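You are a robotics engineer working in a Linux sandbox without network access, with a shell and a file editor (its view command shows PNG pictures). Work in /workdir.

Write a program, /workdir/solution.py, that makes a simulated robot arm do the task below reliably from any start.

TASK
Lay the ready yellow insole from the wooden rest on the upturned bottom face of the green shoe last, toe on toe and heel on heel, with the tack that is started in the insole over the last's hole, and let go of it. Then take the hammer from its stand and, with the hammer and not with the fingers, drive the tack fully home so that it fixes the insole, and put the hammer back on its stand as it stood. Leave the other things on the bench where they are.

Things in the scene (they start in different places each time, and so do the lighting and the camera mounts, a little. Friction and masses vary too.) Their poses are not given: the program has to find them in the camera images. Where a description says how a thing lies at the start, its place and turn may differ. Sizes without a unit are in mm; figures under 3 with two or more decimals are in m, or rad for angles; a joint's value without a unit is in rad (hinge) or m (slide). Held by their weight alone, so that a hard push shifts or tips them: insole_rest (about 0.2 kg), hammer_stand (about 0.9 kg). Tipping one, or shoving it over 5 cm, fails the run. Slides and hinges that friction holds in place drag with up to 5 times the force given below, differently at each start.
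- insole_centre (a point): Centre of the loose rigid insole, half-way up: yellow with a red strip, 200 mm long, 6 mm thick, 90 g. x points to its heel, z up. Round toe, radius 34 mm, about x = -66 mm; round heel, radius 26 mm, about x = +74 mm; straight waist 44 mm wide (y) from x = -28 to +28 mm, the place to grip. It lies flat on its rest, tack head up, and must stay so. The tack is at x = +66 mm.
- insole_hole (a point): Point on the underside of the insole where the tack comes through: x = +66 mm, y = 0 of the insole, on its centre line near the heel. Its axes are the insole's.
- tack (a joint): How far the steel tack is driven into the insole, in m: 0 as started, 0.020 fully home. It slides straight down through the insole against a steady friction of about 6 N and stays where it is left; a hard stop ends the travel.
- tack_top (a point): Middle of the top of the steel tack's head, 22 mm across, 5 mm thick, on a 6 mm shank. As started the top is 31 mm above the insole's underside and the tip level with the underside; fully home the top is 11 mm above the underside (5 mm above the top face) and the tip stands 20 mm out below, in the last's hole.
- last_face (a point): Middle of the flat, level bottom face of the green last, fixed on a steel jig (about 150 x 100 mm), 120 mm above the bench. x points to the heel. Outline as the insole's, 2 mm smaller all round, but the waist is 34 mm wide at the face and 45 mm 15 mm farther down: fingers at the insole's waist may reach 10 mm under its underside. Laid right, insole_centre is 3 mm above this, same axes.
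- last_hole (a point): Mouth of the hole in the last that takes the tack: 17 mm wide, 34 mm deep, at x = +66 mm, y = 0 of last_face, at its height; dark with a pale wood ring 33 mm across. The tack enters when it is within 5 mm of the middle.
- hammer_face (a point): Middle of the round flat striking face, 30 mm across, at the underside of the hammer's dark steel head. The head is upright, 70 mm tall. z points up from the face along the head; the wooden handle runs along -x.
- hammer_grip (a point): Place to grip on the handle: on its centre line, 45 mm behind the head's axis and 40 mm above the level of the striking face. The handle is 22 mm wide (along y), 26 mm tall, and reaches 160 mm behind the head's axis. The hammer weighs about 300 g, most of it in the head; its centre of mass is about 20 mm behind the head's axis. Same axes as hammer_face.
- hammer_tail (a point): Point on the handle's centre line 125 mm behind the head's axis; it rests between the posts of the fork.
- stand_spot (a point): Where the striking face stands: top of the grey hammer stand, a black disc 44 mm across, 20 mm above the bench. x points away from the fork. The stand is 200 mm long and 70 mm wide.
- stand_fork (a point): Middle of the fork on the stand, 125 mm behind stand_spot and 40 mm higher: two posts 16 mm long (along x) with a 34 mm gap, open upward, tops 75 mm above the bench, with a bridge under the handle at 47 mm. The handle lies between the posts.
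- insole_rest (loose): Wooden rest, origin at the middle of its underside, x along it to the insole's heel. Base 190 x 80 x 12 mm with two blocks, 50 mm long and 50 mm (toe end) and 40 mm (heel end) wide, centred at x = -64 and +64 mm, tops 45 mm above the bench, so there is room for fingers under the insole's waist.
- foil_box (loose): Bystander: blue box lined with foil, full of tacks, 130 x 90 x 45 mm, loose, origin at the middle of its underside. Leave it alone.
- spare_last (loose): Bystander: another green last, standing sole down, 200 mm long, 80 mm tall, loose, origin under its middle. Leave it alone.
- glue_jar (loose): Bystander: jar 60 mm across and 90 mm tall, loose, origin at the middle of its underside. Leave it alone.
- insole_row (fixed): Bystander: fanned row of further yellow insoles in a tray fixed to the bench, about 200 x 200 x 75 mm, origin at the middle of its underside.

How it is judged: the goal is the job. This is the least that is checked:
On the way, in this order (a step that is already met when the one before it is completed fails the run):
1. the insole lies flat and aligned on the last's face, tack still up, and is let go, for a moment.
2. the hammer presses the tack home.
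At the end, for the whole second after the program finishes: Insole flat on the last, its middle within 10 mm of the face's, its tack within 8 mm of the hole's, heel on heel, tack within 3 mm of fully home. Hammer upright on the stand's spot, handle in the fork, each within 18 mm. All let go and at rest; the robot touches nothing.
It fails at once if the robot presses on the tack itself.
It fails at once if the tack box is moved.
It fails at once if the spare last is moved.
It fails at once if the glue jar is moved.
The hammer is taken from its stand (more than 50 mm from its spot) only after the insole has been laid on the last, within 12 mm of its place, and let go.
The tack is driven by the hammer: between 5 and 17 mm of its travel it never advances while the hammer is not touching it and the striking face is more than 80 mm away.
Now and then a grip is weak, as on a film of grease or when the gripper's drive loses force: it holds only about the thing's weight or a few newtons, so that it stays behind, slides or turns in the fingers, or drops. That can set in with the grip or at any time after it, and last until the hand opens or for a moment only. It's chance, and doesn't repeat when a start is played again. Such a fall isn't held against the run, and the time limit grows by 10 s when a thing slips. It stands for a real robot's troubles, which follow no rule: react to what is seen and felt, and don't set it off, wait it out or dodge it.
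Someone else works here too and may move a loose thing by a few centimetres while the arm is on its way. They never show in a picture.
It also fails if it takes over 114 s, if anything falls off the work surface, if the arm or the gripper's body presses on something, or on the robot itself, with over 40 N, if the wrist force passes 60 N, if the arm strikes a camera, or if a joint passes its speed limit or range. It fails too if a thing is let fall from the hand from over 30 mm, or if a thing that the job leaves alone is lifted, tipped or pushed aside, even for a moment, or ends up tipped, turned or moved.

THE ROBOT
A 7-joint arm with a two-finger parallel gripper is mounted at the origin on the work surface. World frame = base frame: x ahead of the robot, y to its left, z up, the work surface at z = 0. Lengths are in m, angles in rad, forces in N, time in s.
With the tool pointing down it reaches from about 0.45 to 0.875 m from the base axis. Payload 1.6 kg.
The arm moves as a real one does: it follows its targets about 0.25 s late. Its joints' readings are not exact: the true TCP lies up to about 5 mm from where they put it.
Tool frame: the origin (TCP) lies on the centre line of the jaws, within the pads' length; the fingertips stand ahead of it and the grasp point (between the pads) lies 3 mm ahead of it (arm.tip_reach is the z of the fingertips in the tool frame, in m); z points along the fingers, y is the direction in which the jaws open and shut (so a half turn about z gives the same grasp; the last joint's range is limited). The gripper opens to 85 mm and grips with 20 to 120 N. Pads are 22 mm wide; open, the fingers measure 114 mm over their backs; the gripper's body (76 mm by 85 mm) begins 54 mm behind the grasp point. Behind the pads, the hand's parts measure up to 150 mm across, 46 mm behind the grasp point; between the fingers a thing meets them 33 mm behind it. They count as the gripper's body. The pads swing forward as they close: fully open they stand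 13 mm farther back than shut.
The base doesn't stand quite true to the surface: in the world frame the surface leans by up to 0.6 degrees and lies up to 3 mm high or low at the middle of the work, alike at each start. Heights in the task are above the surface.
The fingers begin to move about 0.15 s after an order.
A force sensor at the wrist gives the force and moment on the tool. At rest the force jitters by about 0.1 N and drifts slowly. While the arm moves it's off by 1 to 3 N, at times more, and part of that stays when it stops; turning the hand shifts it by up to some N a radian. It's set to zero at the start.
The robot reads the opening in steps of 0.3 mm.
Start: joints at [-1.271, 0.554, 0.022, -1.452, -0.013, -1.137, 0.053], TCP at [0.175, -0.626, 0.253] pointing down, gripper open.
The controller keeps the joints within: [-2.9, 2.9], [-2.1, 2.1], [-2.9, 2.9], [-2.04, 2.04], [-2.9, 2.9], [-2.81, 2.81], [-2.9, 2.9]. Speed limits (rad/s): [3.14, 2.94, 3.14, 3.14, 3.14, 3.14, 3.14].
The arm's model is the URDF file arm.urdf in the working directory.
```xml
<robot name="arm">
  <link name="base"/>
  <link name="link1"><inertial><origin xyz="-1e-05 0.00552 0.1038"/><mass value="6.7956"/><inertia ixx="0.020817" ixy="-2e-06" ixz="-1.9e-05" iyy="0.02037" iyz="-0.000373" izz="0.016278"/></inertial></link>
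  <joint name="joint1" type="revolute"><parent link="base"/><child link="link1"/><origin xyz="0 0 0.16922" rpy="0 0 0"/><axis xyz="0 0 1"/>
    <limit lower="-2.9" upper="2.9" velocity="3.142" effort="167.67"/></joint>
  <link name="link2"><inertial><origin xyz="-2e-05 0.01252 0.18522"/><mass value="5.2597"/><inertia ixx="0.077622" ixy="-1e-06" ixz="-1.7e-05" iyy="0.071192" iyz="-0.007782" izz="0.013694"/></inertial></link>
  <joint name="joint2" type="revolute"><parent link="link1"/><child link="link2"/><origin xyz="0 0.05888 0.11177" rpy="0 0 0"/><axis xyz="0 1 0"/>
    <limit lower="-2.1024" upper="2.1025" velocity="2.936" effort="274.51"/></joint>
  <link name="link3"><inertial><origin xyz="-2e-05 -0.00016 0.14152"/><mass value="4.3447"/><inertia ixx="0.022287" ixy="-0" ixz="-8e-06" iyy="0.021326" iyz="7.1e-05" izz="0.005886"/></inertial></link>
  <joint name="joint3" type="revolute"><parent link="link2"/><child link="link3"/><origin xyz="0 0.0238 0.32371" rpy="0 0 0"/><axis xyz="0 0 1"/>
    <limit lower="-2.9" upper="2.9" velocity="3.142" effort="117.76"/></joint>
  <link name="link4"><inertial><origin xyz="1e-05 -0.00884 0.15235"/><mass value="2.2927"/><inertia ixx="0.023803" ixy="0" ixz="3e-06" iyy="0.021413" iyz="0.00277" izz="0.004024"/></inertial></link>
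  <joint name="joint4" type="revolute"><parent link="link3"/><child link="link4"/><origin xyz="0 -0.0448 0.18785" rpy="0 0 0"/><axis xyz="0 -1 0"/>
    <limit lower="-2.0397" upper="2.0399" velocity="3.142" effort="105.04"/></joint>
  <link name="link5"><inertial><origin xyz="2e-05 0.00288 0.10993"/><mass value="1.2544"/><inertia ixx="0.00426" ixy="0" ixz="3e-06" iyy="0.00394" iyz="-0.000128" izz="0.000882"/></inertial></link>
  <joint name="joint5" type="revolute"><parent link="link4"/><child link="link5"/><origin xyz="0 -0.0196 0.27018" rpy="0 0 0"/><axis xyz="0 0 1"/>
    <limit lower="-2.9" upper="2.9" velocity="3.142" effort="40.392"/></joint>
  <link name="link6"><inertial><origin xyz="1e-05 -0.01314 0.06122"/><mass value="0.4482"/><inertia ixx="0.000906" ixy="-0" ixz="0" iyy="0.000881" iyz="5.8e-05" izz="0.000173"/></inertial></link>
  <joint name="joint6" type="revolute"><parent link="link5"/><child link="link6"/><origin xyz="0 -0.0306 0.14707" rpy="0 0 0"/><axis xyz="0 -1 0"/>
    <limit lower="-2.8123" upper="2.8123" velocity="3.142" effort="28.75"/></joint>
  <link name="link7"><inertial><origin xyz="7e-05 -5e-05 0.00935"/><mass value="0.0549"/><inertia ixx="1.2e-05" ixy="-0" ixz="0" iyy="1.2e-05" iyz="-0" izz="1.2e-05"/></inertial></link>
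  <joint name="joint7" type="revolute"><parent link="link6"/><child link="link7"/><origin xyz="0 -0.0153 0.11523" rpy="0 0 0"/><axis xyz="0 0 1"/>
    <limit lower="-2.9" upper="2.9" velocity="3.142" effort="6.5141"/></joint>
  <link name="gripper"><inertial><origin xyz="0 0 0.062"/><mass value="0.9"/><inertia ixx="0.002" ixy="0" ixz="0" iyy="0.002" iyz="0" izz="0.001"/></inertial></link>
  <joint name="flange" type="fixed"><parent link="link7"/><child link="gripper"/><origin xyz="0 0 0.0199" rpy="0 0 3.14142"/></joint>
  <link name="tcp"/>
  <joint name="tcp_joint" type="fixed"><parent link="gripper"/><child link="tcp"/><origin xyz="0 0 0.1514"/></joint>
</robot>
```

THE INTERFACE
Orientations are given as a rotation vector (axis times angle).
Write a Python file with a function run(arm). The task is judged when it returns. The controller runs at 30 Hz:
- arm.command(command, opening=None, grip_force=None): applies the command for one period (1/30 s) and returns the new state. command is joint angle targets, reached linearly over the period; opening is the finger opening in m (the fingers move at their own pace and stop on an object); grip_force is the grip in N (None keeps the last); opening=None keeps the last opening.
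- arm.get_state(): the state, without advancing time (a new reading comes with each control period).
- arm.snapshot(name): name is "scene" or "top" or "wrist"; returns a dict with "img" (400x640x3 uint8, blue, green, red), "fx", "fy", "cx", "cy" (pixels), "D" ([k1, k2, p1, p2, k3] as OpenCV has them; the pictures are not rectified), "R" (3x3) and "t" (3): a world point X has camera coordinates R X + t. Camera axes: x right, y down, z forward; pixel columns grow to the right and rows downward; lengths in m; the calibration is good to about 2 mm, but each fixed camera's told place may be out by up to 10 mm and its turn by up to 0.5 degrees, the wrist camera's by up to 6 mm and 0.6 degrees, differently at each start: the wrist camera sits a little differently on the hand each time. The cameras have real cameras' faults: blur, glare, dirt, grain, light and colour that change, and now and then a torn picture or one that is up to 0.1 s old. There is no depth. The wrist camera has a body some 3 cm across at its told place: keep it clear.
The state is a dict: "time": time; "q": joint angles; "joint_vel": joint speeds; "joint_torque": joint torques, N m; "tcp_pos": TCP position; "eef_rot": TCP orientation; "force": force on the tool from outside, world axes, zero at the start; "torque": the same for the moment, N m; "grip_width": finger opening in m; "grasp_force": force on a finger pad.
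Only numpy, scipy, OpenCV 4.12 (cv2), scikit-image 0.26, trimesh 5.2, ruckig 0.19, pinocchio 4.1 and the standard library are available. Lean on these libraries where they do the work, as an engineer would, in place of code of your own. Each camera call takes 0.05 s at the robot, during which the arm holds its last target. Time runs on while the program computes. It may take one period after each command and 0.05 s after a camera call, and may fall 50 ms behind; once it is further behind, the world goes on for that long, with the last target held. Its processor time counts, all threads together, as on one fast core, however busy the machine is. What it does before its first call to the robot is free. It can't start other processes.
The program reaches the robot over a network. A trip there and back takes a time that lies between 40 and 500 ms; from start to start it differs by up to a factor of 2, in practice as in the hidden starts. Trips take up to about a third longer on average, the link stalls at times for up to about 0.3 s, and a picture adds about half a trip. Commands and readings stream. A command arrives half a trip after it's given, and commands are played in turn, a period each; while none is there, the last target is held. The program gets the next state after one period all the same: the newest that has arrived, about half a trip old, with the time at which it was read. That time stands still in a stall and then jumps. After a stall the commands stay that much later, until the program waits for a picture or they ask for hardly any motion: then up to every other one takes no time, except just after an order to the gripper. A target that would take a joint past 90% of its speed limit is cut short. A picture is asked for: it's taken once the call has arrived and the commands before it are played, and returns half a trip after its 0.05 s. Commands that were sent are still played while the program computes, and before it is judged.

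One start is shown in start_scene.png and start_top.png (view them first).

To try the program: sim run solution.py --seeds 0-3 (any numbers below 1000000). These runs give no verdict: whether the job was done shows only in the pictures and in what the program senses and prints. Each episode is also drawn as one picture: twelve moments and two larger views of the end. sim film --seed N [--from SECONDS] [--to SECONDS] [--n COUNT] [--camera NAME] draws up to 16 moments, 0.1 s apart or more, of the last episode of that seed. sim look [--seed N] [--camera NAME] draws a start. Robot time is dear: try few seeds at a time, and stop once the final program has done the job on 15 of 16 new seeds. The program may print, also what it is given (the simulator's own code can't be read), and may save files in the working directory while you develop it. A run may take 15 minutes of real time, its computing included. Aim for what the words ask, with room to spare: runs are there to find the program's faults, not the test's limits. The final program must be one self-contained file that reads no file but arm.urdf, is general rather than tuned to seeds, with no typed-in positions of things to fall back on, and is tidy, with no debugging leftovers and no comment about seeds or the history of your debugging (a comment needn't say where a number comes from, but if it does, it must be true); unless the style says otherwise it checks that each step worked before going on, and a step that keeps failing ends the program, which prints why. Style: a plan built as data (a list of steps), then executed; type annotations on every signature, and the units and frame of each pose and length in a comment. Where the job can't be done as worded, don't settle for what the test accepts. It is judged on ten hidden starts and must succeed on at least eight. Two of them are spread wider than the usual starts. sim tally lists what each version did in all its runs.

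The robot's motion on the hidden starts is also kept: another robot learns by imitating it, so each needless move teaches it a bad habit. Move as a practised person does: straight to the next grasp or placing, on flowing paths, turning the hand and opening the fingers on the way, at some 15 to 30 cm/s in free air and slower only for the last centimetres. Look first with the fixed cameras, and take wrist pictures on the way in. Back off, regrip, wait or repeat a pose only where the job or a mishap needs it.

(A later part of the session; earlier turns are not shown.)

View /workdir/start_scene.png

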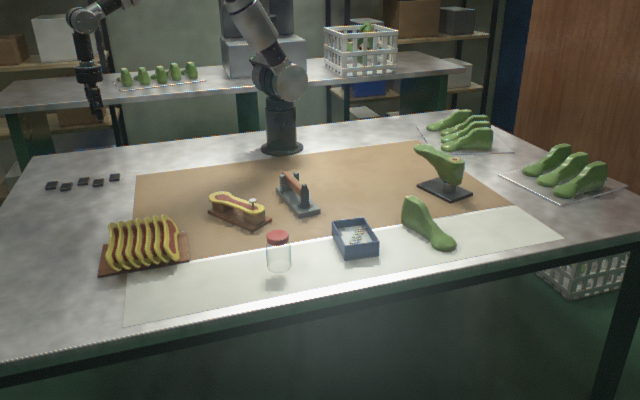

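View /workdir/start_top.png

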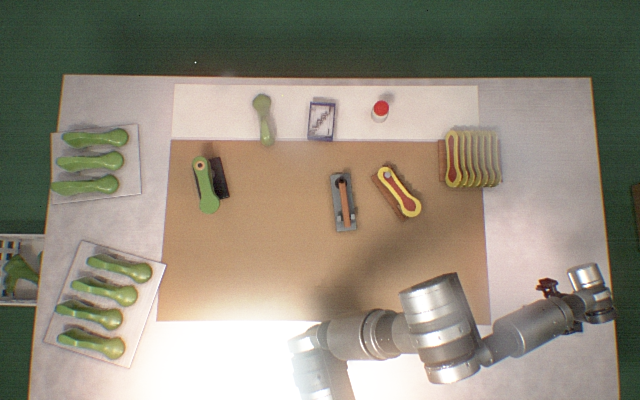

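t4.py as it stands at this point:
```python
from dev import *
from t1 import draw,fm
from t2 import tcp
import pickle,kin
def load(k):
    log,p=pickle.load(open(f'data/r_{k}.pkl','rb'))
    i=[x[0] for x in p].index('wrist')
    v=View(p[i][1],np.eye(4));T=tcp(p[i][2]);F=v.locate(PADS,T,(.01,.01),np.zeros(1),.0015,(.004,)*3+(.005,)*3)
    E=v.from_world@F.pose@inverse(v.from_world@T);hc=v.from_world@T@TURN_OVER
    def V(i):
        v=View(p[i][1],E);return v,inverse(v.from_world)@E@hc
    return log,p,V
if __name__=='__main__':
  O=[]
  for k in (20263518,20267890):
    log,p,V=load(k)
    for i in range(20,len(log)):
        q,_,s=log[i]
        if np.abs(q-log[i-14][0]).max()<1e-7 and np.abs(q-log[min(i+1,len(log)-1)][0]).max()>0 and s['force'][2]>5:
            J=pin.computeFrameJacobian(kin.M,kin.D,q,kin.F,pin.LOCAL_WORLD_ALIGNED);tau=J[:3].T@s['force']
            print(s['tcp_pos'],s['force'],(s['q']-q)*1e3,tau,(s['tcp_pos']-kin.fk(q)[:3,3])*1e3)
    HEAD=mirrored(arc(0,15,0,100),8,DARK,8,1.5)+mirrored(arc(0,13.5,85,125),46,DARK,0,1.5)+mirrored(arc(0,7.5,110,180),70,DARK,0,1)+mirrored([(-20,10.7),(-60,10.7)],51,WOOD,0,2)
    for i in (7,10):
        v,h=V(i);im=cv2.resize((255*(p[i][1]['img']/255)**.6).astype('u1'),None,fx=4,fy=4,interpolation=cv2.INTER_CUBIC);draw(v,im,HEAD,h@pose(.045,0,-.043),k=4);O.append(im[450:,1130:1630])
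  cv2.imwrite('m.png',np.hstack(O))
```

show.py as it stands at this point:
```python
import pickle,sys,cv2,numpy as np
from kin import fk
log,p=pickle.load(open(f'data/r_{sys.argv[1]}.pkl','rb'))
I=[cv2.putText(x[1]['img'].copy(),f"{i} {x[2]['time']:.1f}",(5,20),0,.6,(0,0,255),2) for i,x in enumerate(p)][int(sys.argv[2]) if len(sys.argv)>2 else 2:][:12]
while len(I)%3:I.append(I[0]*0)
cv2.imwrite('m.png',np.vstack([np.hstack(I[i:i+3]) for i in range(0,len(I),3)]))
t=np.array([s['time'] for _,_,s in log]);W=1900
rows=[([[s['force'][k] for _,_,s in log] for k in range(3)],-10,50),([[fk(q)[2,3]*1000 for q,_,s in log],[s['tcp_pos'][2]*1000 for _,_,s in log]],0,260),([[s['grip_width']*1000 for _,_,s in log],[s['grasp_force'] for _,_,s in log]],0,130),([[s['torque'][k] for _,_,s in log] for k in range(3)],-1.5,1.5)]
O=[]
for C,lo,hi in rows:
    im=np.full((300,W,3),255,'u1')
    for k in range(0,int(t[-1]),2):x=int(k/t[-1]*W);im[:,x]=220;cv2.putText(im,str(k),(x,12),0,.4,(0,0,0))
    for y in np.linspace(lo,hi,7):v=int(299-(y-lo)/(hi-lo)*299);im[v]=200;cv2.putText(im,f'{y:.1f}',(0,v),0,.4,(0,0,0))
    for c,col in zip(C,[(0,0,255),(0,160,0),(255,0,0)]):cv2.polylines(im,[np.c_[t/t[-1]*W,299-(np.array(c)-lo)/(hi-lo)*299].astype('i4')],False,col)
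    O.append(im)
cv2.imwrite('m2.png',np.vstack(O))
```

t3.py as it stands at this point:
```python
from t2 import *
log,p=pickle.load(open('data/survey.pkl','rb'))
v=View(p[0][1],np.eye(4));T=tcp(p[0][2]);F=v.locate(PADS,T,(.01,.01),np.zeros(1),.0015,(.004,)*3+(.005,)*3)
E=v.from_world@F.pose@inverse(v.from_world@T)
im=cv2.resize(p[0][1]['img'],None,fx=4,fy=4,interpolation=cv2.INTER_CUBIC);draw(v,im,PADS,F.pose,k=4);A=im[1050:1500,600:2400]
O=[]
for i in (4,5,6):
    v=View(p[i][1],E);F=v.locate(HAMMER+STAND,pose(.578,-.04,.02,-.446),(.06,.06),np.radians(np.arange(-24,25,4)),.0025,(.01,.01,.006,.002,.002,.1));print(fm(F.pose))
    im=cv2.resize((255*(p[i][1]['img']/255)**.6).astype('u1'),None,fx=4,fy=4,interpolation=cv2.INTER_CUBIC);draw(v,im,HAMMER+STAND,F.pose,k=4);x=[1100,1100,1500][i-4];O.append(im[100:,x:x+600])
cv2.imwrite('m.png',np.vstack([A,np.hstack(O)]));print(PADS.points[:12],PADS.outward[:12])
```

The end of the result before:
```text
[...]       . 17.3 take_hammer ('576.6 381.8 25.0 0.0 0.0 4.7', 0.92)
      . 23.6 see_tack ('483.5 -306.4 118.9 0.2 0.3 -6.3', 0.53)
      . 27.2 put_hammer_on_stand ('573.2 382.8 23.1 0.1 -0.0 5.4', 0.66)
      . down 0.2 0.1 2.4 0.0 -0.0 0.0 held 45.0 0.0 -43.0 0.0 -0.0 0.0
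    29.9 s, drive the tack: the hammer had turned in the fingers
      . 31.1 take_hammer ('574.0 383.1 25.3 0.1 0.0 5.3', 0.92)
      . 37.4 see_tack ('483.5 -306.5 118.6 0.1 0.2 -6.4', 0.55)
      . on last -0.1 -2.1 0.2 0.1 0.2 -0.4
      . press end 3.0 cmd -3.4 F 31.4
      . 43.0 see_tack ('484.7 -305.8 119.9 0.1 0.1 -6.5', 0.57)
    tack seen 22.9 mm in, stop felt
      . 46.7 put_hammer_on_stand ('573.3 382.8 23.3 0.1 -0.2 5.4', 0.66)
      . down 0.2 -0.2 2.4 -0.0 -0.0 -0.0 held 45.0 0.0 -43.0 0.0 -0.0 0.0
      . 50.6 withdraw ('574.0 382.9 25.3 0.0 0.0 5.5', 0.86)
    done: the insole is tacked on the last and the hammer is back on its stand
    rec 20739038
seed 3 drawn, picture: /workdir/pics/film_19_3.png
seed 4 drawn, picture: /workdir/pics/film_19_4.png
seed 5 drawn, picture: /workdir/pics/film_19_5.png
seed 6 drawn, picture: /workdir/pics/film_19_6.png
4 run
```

```bash
cd /workdir; cat > t5.py <<'E'
from t4 import *
O=[]
for k,ii in((20764808,(9,10)),(20746221,(5,6)),(20754662,(5,6)),(20739038,(5,6))):
    log,p,V=load(k);print([(i,round(x[2]['time'],1)) for i,x in enumerate(p)])
    for i in ii: O.append(cv2.resize((255*(p[i][1]['img'][:,200:500]/255)**.7).astype('u1'),None,fx=1.6,fy=1.6,interpolation=cv2.INTER_CUBIC))
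cv2.imwrite('m3.png',np.vstack([np.hstack(O[::2]),np.hstack(O[1::2])]))
E
python t5.py; python show.py 20764808
```

View /workdir/m3.png

View /workdir/m2.png

```text
[(0, 0.2), (1, 0.5), (2, 3.9), (3, 8.3), (4, 10.2), (5, 15.0), (6, 16.9), (7, 22.2), (8, 24.7), (9, 27.5), (10, 31.9), (11, 33.9), (12, 38.4), (13, 42.9), (14, 44.8), (15, 48.6), (16, 53.0), (17, 55.0), (18, 58.7), (19, 63.2), (20, 65.2)]
[(0, 0.3), (1, 0.6), (2, 6.8), (3, 11.7), (4, 14.2), (5, 16.9), (6, 21.3), (7, 23.0), (8, 27.2), (9, 31.6), (10, 33.2), (11, 38.7), (12, 43.1), (13, 44.8), (14, 49.0), (15, 53.5), (16, 55.1)]
[(0, 0.2), (1, 0.4), (2, 5.1), (3, 9.5), (4, 11.8), (5, 15.7), (6, 21.0), (7, 23.9), (8, 28.6), (9, 33.9), (10, 36.8), (11, 40.7), (12, 46.1), (13, 49.0), (14, 52.6), (15, 52.9), (16, 58.5), (17, 63.7)]
[(0, 0.3), (1, 0.6), (2, 5.7), (3, 10.5), (4, 13.2), (5, 17.7), (6, 24.0), (7, 27.6), (8, 31.6), (9, 37.7), (10, 43.4), (11, 47.0), (12, 51.0)]
```

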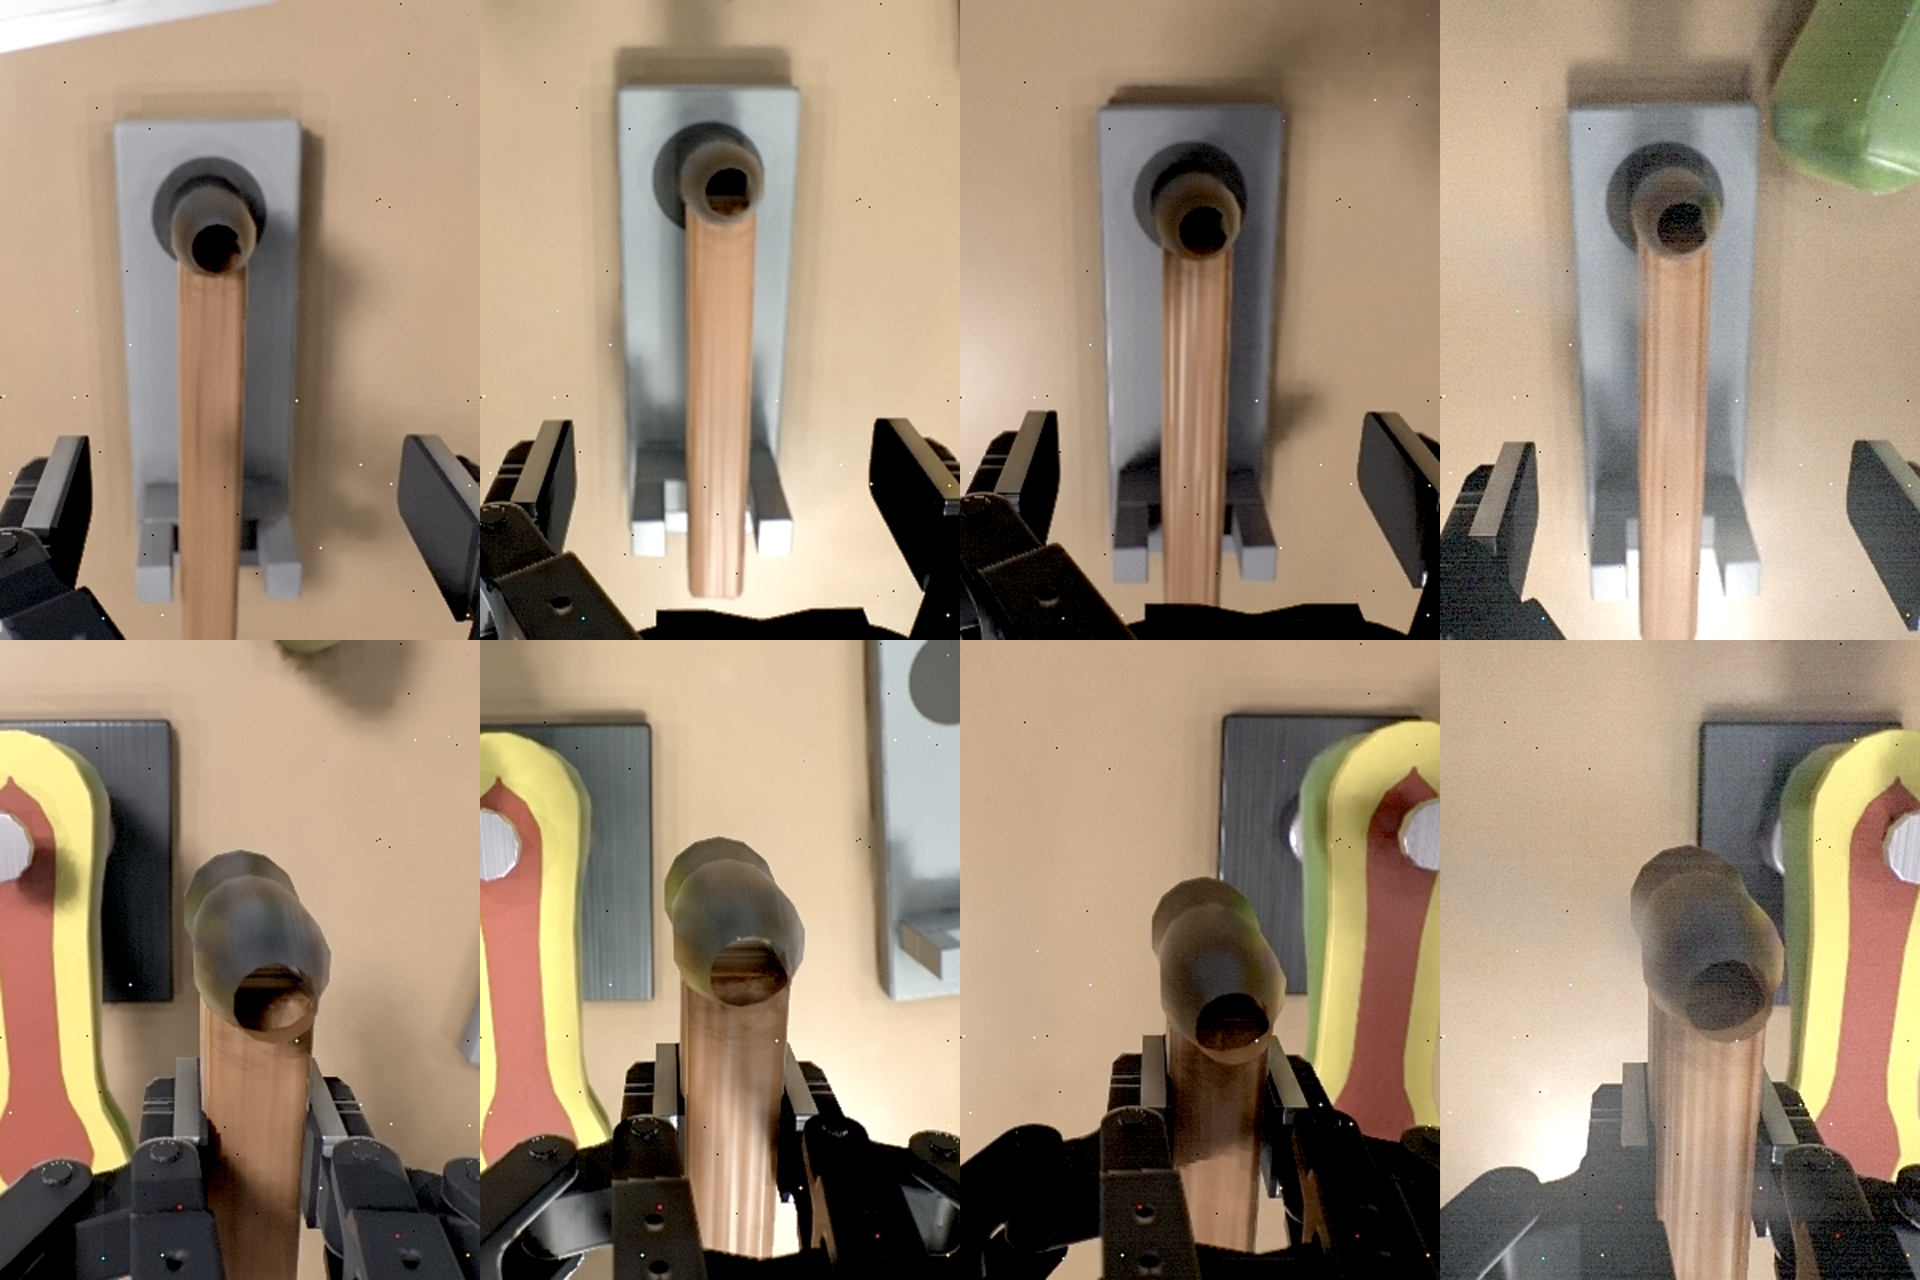

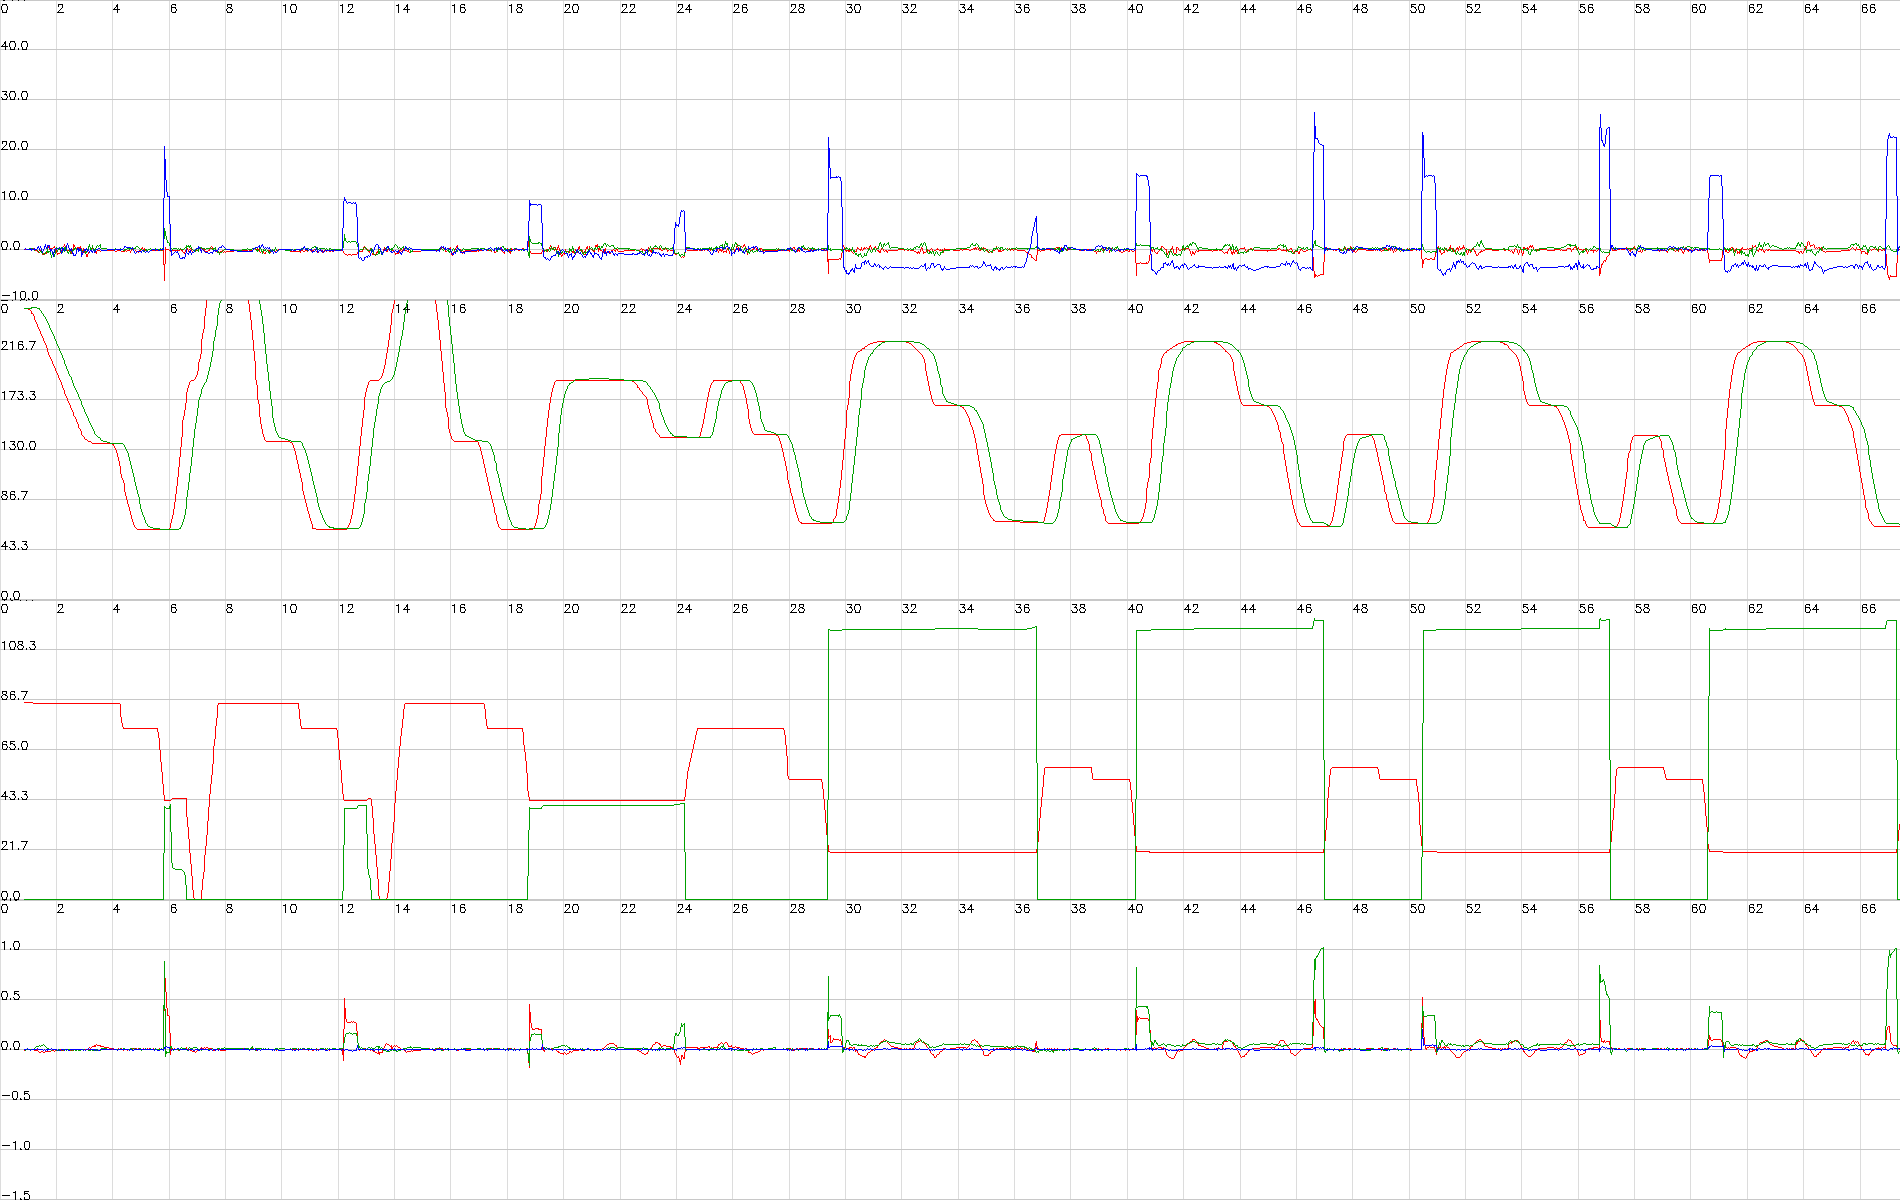

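```bash
cd /workdir; cat > t6.py <<'E'
from t4 import *
log,p=pickle.load(open('data/survey.pkl','rb'))
v=View(p[0][1],np.eye(4));T=tcp(p[0][2]);F=v.locate(PADS,T,(.01,.01),np.zeros(1),.0015,(.004,)*3+(.005,)*3)
E=v.from_world@F.pose@inverse(v.from_world@T)
O=[]
H=pose(.5928,-.0595,.020,np.radians(-25.6))
def side(v,im,H):
    c=apply(inverse(H),v.eye);a=np.arctan2(c[1],c[0]);Z,Y=np.mgrid[.085:-.015:-.000125,-.025:.025:.000125]
    P=apply(H@pose(yaw=a),np.dstack([Z*0,Y,Z]));o=cv2.remap((255*(im/255)**.5).astype('u1'),v.project(P).astype('f4'),None,cv2.INTER_CUBIC);o[40::80,::4]=255;o[::4,::40]=255;print(np.degrees(np.arctan2(np.hypot(*c[:2]),c[2]-.04)));return o
for i in (2,6,7): O.append(side(View(p[i][1],E),p[i][1]['img'],H))
log,p,V=load(20263518);v,h=V(2);O.append(side(v,p[2][1]['img'],H))
cv2.imwrite('m.png',np.hstack(O))
# residuals
def res(sh,L):
    R=[]
    for v,T in L:
        r=np.full(len(sh.points),np.nan)
        for j in range(len(r)):
            P,n,o,t=v.edges(sh[j:j+1],T,4)
            if len(o) and t[0] and abs(o[0])<3:r[j]=o[0]*np.linalg.norm(P[0]-v.eye)/392*1e3
        R.append(r)
    return np.nanmedian(R,0)
LI=[];LL=[]
for k,ii,il,ir in ((20263518,2,3,4),(20267890,2,3,4),(20764808,6,7,8),(20746221,2,3,4),(20754662,2,3,4),(20739038,2,3,4)):
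    log,p,V=load(k)
    v,h=V(ii);f=nearby(INSOLE+TACK_UP,levelled(h)@pose(z=-.087))(v);LI.append((v,f.pose))
    v,h=V(ir);f=nearby(INSOLE+TACK_UP,levelled(h)@pose(z=-.012))(v);LI.append((v,f.pose));print(f.support)
    v,h=V(il);f=nearby(LAST,f.pose@pose(z=-.003))(v);LL.append((v,f.pose))
for sh,L in((INSOLE+TACK_UP,LI),(LAST,LL)):
    r=res(sh,L);print(' '.join(f'({x*1e3:.0f},{y*1e3:.0f}):{e:.1f}' for (x,y,z),e in zip(sh.points,r) if y>0 or sh is LAST))
E
python t6.py 2>/dev/null
```

View /workdir/m.png

```text
34.890113438339
21.634908318254123
40.95208006775807
40.95617376714774
0.7556818181818182
0.7151162790697675
0.7586206896551724
0.6612021857923497
0.7288135593220338
0.7470588235294118
(100,2):0.1 (99,6):0.0 (98,10):-0.0 (96,13):-0.1 (94,17):-0.4 (91,20):0.0 (88,22):-0.3 (84,24):-0.5 (81,25):-0.1 (77,26):-0.2 (73,26):-0.2 (69,26):-0.0 (65,25):0.1 (61,25):0.2 (57,24):0.1 (53,24):-0.0 (49,24):-0.1 (45,23):-0.1 (41,23):-0.1 (37,23):-0.1 (33,22):-0.1 (29,22):0.0 (25,22):0.0 (21,22):0.0 (17,22):-0.0 (13,22):0.0 (9,22):0.1 (5,22):-0.0 (1,22):-0.0 (-3,22):-0.0 (-7,22):-0.0 (-11,22):0.1 (-15,22):0.1 (-19,22):0.1 (-23,22):0.2 (-27,22):0.1 (-31,23):0.3 (-35,23):0.4 (-39,25):-0.2 (-43,26):-0.1 (-46,28):-0.1 (-50,30):-0.5 (-54,32):-1.0 (-57,33):-1.3 (-61,34):-0.8 (-65,34):0.0 (-69,34):-0.3 (-73,33):-0.6 (-77,32):-0.2 (-81,31):-0.0 (-84,29):-0.2 (-88,26):-0.2 (-90,24):0.0 (-93,21):-0.3 (-95,17):-0.2 (-97,14):0.1 (-99,10):-0.2 (-99,6):-0.0 (-100,2):-0.1 (84,1):0.1 (81,4):0.4 (78,7):1.0 (75,9):0.6 (71,11):0.1 (67,12):0.6 (63,13):0.2 (59,13):0.3 (55,12):0.4 (51,12):0.5 (48,11):0.4 (44,11):0.3 (40,11):0.2 (36,10):0.2 (32,10):0.2 (28,10):0.1 (24,10):0.1 (20,10):0.0 (16,10):0.0 (12,10):0.0 (8,10):0.0 (4,10):-0.0 (-0,10):0.0 (-4,10):0.0 (-8,10):0.0 (-12,10):0.1 (-16,10):0.1 (-20,10):0.1 (-24,10):0.0 (-28,11):-0.1 (-32,12):-0.2 (-36,13):-0.2 (-40,15):-0.2 (-43,17):-0.2 (-47,18):0.0 (-51,19):0.1 (-55,19):0.4 (-59,19):0.6 (-63,18):0.7 (-67,17):0.7 (-70,16):0.8 (-73,13):0.8 (-77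,11):0.8 (-80,8):0.1 (-82,5):0.2 (-84,2):0.6 (77,1):-0.1 (76,4):-0.1 (75,7):-0.4 (73,9):-0.4 (70,10):-0.7 (67,11):-0.7 (65,11):-0.9 (62,10):-1.0 (59,9):-1.1 (57,7):-1.1 (56,4):-0.8 (55,1):-0.5
(98,2):-0.3 (97,6):-0.2 (96,10):-0.1 (94,13):-0.3 (92,16):-0.5 (89,19):-0.1 (85,21):-0.6 (82,23):-0.5 (78,24):0.0 (74,24):-0.0 (70,24):-0.0 (66,23):0.2 (62,22):0.5 (58,22):0.4 (54,21):0.2 (50,20):-0.0 (46,20):-0.2 (42,19):-0.2 (38,18):-0.2 (34,18):-0.2 (30,17):-0.0 (26,17):0.0 (22,17):0.0 (18,17):-0.0 (14,17):-0.1 (10,17):-0.0 (6,17):-0.1 (2,17):0.0 (-2,17):-0.0 (-6,17):0.0 (-10,17):0.0 (-14,17):-0.0 (-18,17):-0.0 (-22,17):-0.1 (-26,17):0.4 (-30,18):0.3 (-33,19):0.2 (-37,20):-0.1 (-41,22):0.6 (-44,24):-0.5 (-48,26):0.1 (-51,28):-0.9 (-55,30):nan (-58,31):nan (-62,32):-0.5 (-66,32):-0.1 (-70,32):-0.0 (-74,31):-0.1 (-78,30):0.3 (-82,28):-0.0 (-85,26):0.0 (-88,23):0.3 (-91,20):-0.1 (-93,17):-0.9 (-95,14):nan (-96,10):nan (-97,6):nan (-98,2):nan (-98,-2):nan (-97,-6):nan (-96,-10):nan (-95,-14):nan (-93,-17):nan (-91,-20):nan (-88,-23):-1.2 (-85,-26):nan (-82,-28):nan (-78,-30):0.0 (-74,-31):-0.0 (-70,-32):-0.1 (-66,-32):0.2 (-62,-32):-0.8 (-58,-31):-1.5 (-55,-30):-1.6 (-51,-28):-1.4 (-48,-26):-0.9 (-44,-24):-0.8 (-41,-22):-0.3 (-37,-20):-0.1 (-33,-19):-0.1 (-30,-18):0.2 (-26,-17):0.5 (-22,-17):0.1 (-18,-17):0.1 (-14,-17):0.1 (-10,-17):0.1 (-6,-17):0.0 (-2,-17):0.0 (2,-17):-0.0 (6,-17):0.1 (10,-17):0.1 (14,-17):0.0 (18,-17):0.0 (22,-17):-0.0 (26,-17):-0.0 (30,-17):0.1 (34,-18):-0.4 (38,-18):-0.4 (42,-19):-0.5 (46,-20):-0.4 (50,-20):-0.3 (54,-21):-0.0 (58,-22):0.1 (62,-22):0.1 (66,-23):-0.1 (70,-24):-0.2 (74,-24):-0.5 (78,-24):-0.4 (82,-23):-0.7 (85,-21):-0.8 (89,-19):-0.1 (92,-16):-0.6 (94,-13):-0.5 (96,-10):-0.4 (97,-6):-0.6 (98,-2):0.2 (82,1):0.2 (82,3):0.1 (82,5):0.1 (81,7):0.1 (80,9):0.0 (79,10):0.1 (78,12):0.1 (76,13):0.0 (75,14):0.0 (73,15):0.1 (71,16):-0.0 (69,16):0.0 (67,16):0.1 (65,16):-0.0 (63,16):-0.0 (61,16):0.0 (59,15):0.0 (57,14):-0.0 (56,13):0.0 (54,12):0.0 (53,10):-0.0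 (52,9):-0.0 (51,7):0.0 (50,5):-0.0 (50,3):-0.0 (50,1):0.0 (50,-1):0.0 (50,-3):0.0 (50,-5):0.1 (51,-7):0.1 (52,-9):0.1 (53,-10):0.1 (54,-12):0.1 (56,-13):0.1 (57,-14):0.1 (59,-15):0.1 (61,-16):0.1 (63,-16):0.1 (65,-16):0.0 (67,-16):0.0 (69,-16):0.1 (71,-16):0.1 (73,-15):0.0 (75,-14):0.0 (76,-13):0.1 (78,-12):0.1 (79,-10):0.1 (80,-9):0.1 (81,-7):0.1 (82,-5):0.1 (82,-3):0.1 (82,-1):0.1 (74,1):-0.6 (74,3):-0.6 (73,5):-0.6 (72,6):-0.7 (70,8):-0.7 (68,8):-0.7 (66,8):-0.5 (64,8):-0.6 (62,8):-0.6 (60,6):-0.8 (59,5):-0.8 (58,3):-0.8 (58,1):-0.8 (58,-1):-0.6 (58,-3):-0.6 (59,-5):-0.5 (60,-6):-0.5 (62,-8):-0.4 (64,-8):-0.4 (66,-8):-0.4 (68,-8):-0.4 (70,-8):-0.4 (72,-6):-0.4 (73,-5):-0.5 (74,-3):-0.5 (74,-1):-0.6
```

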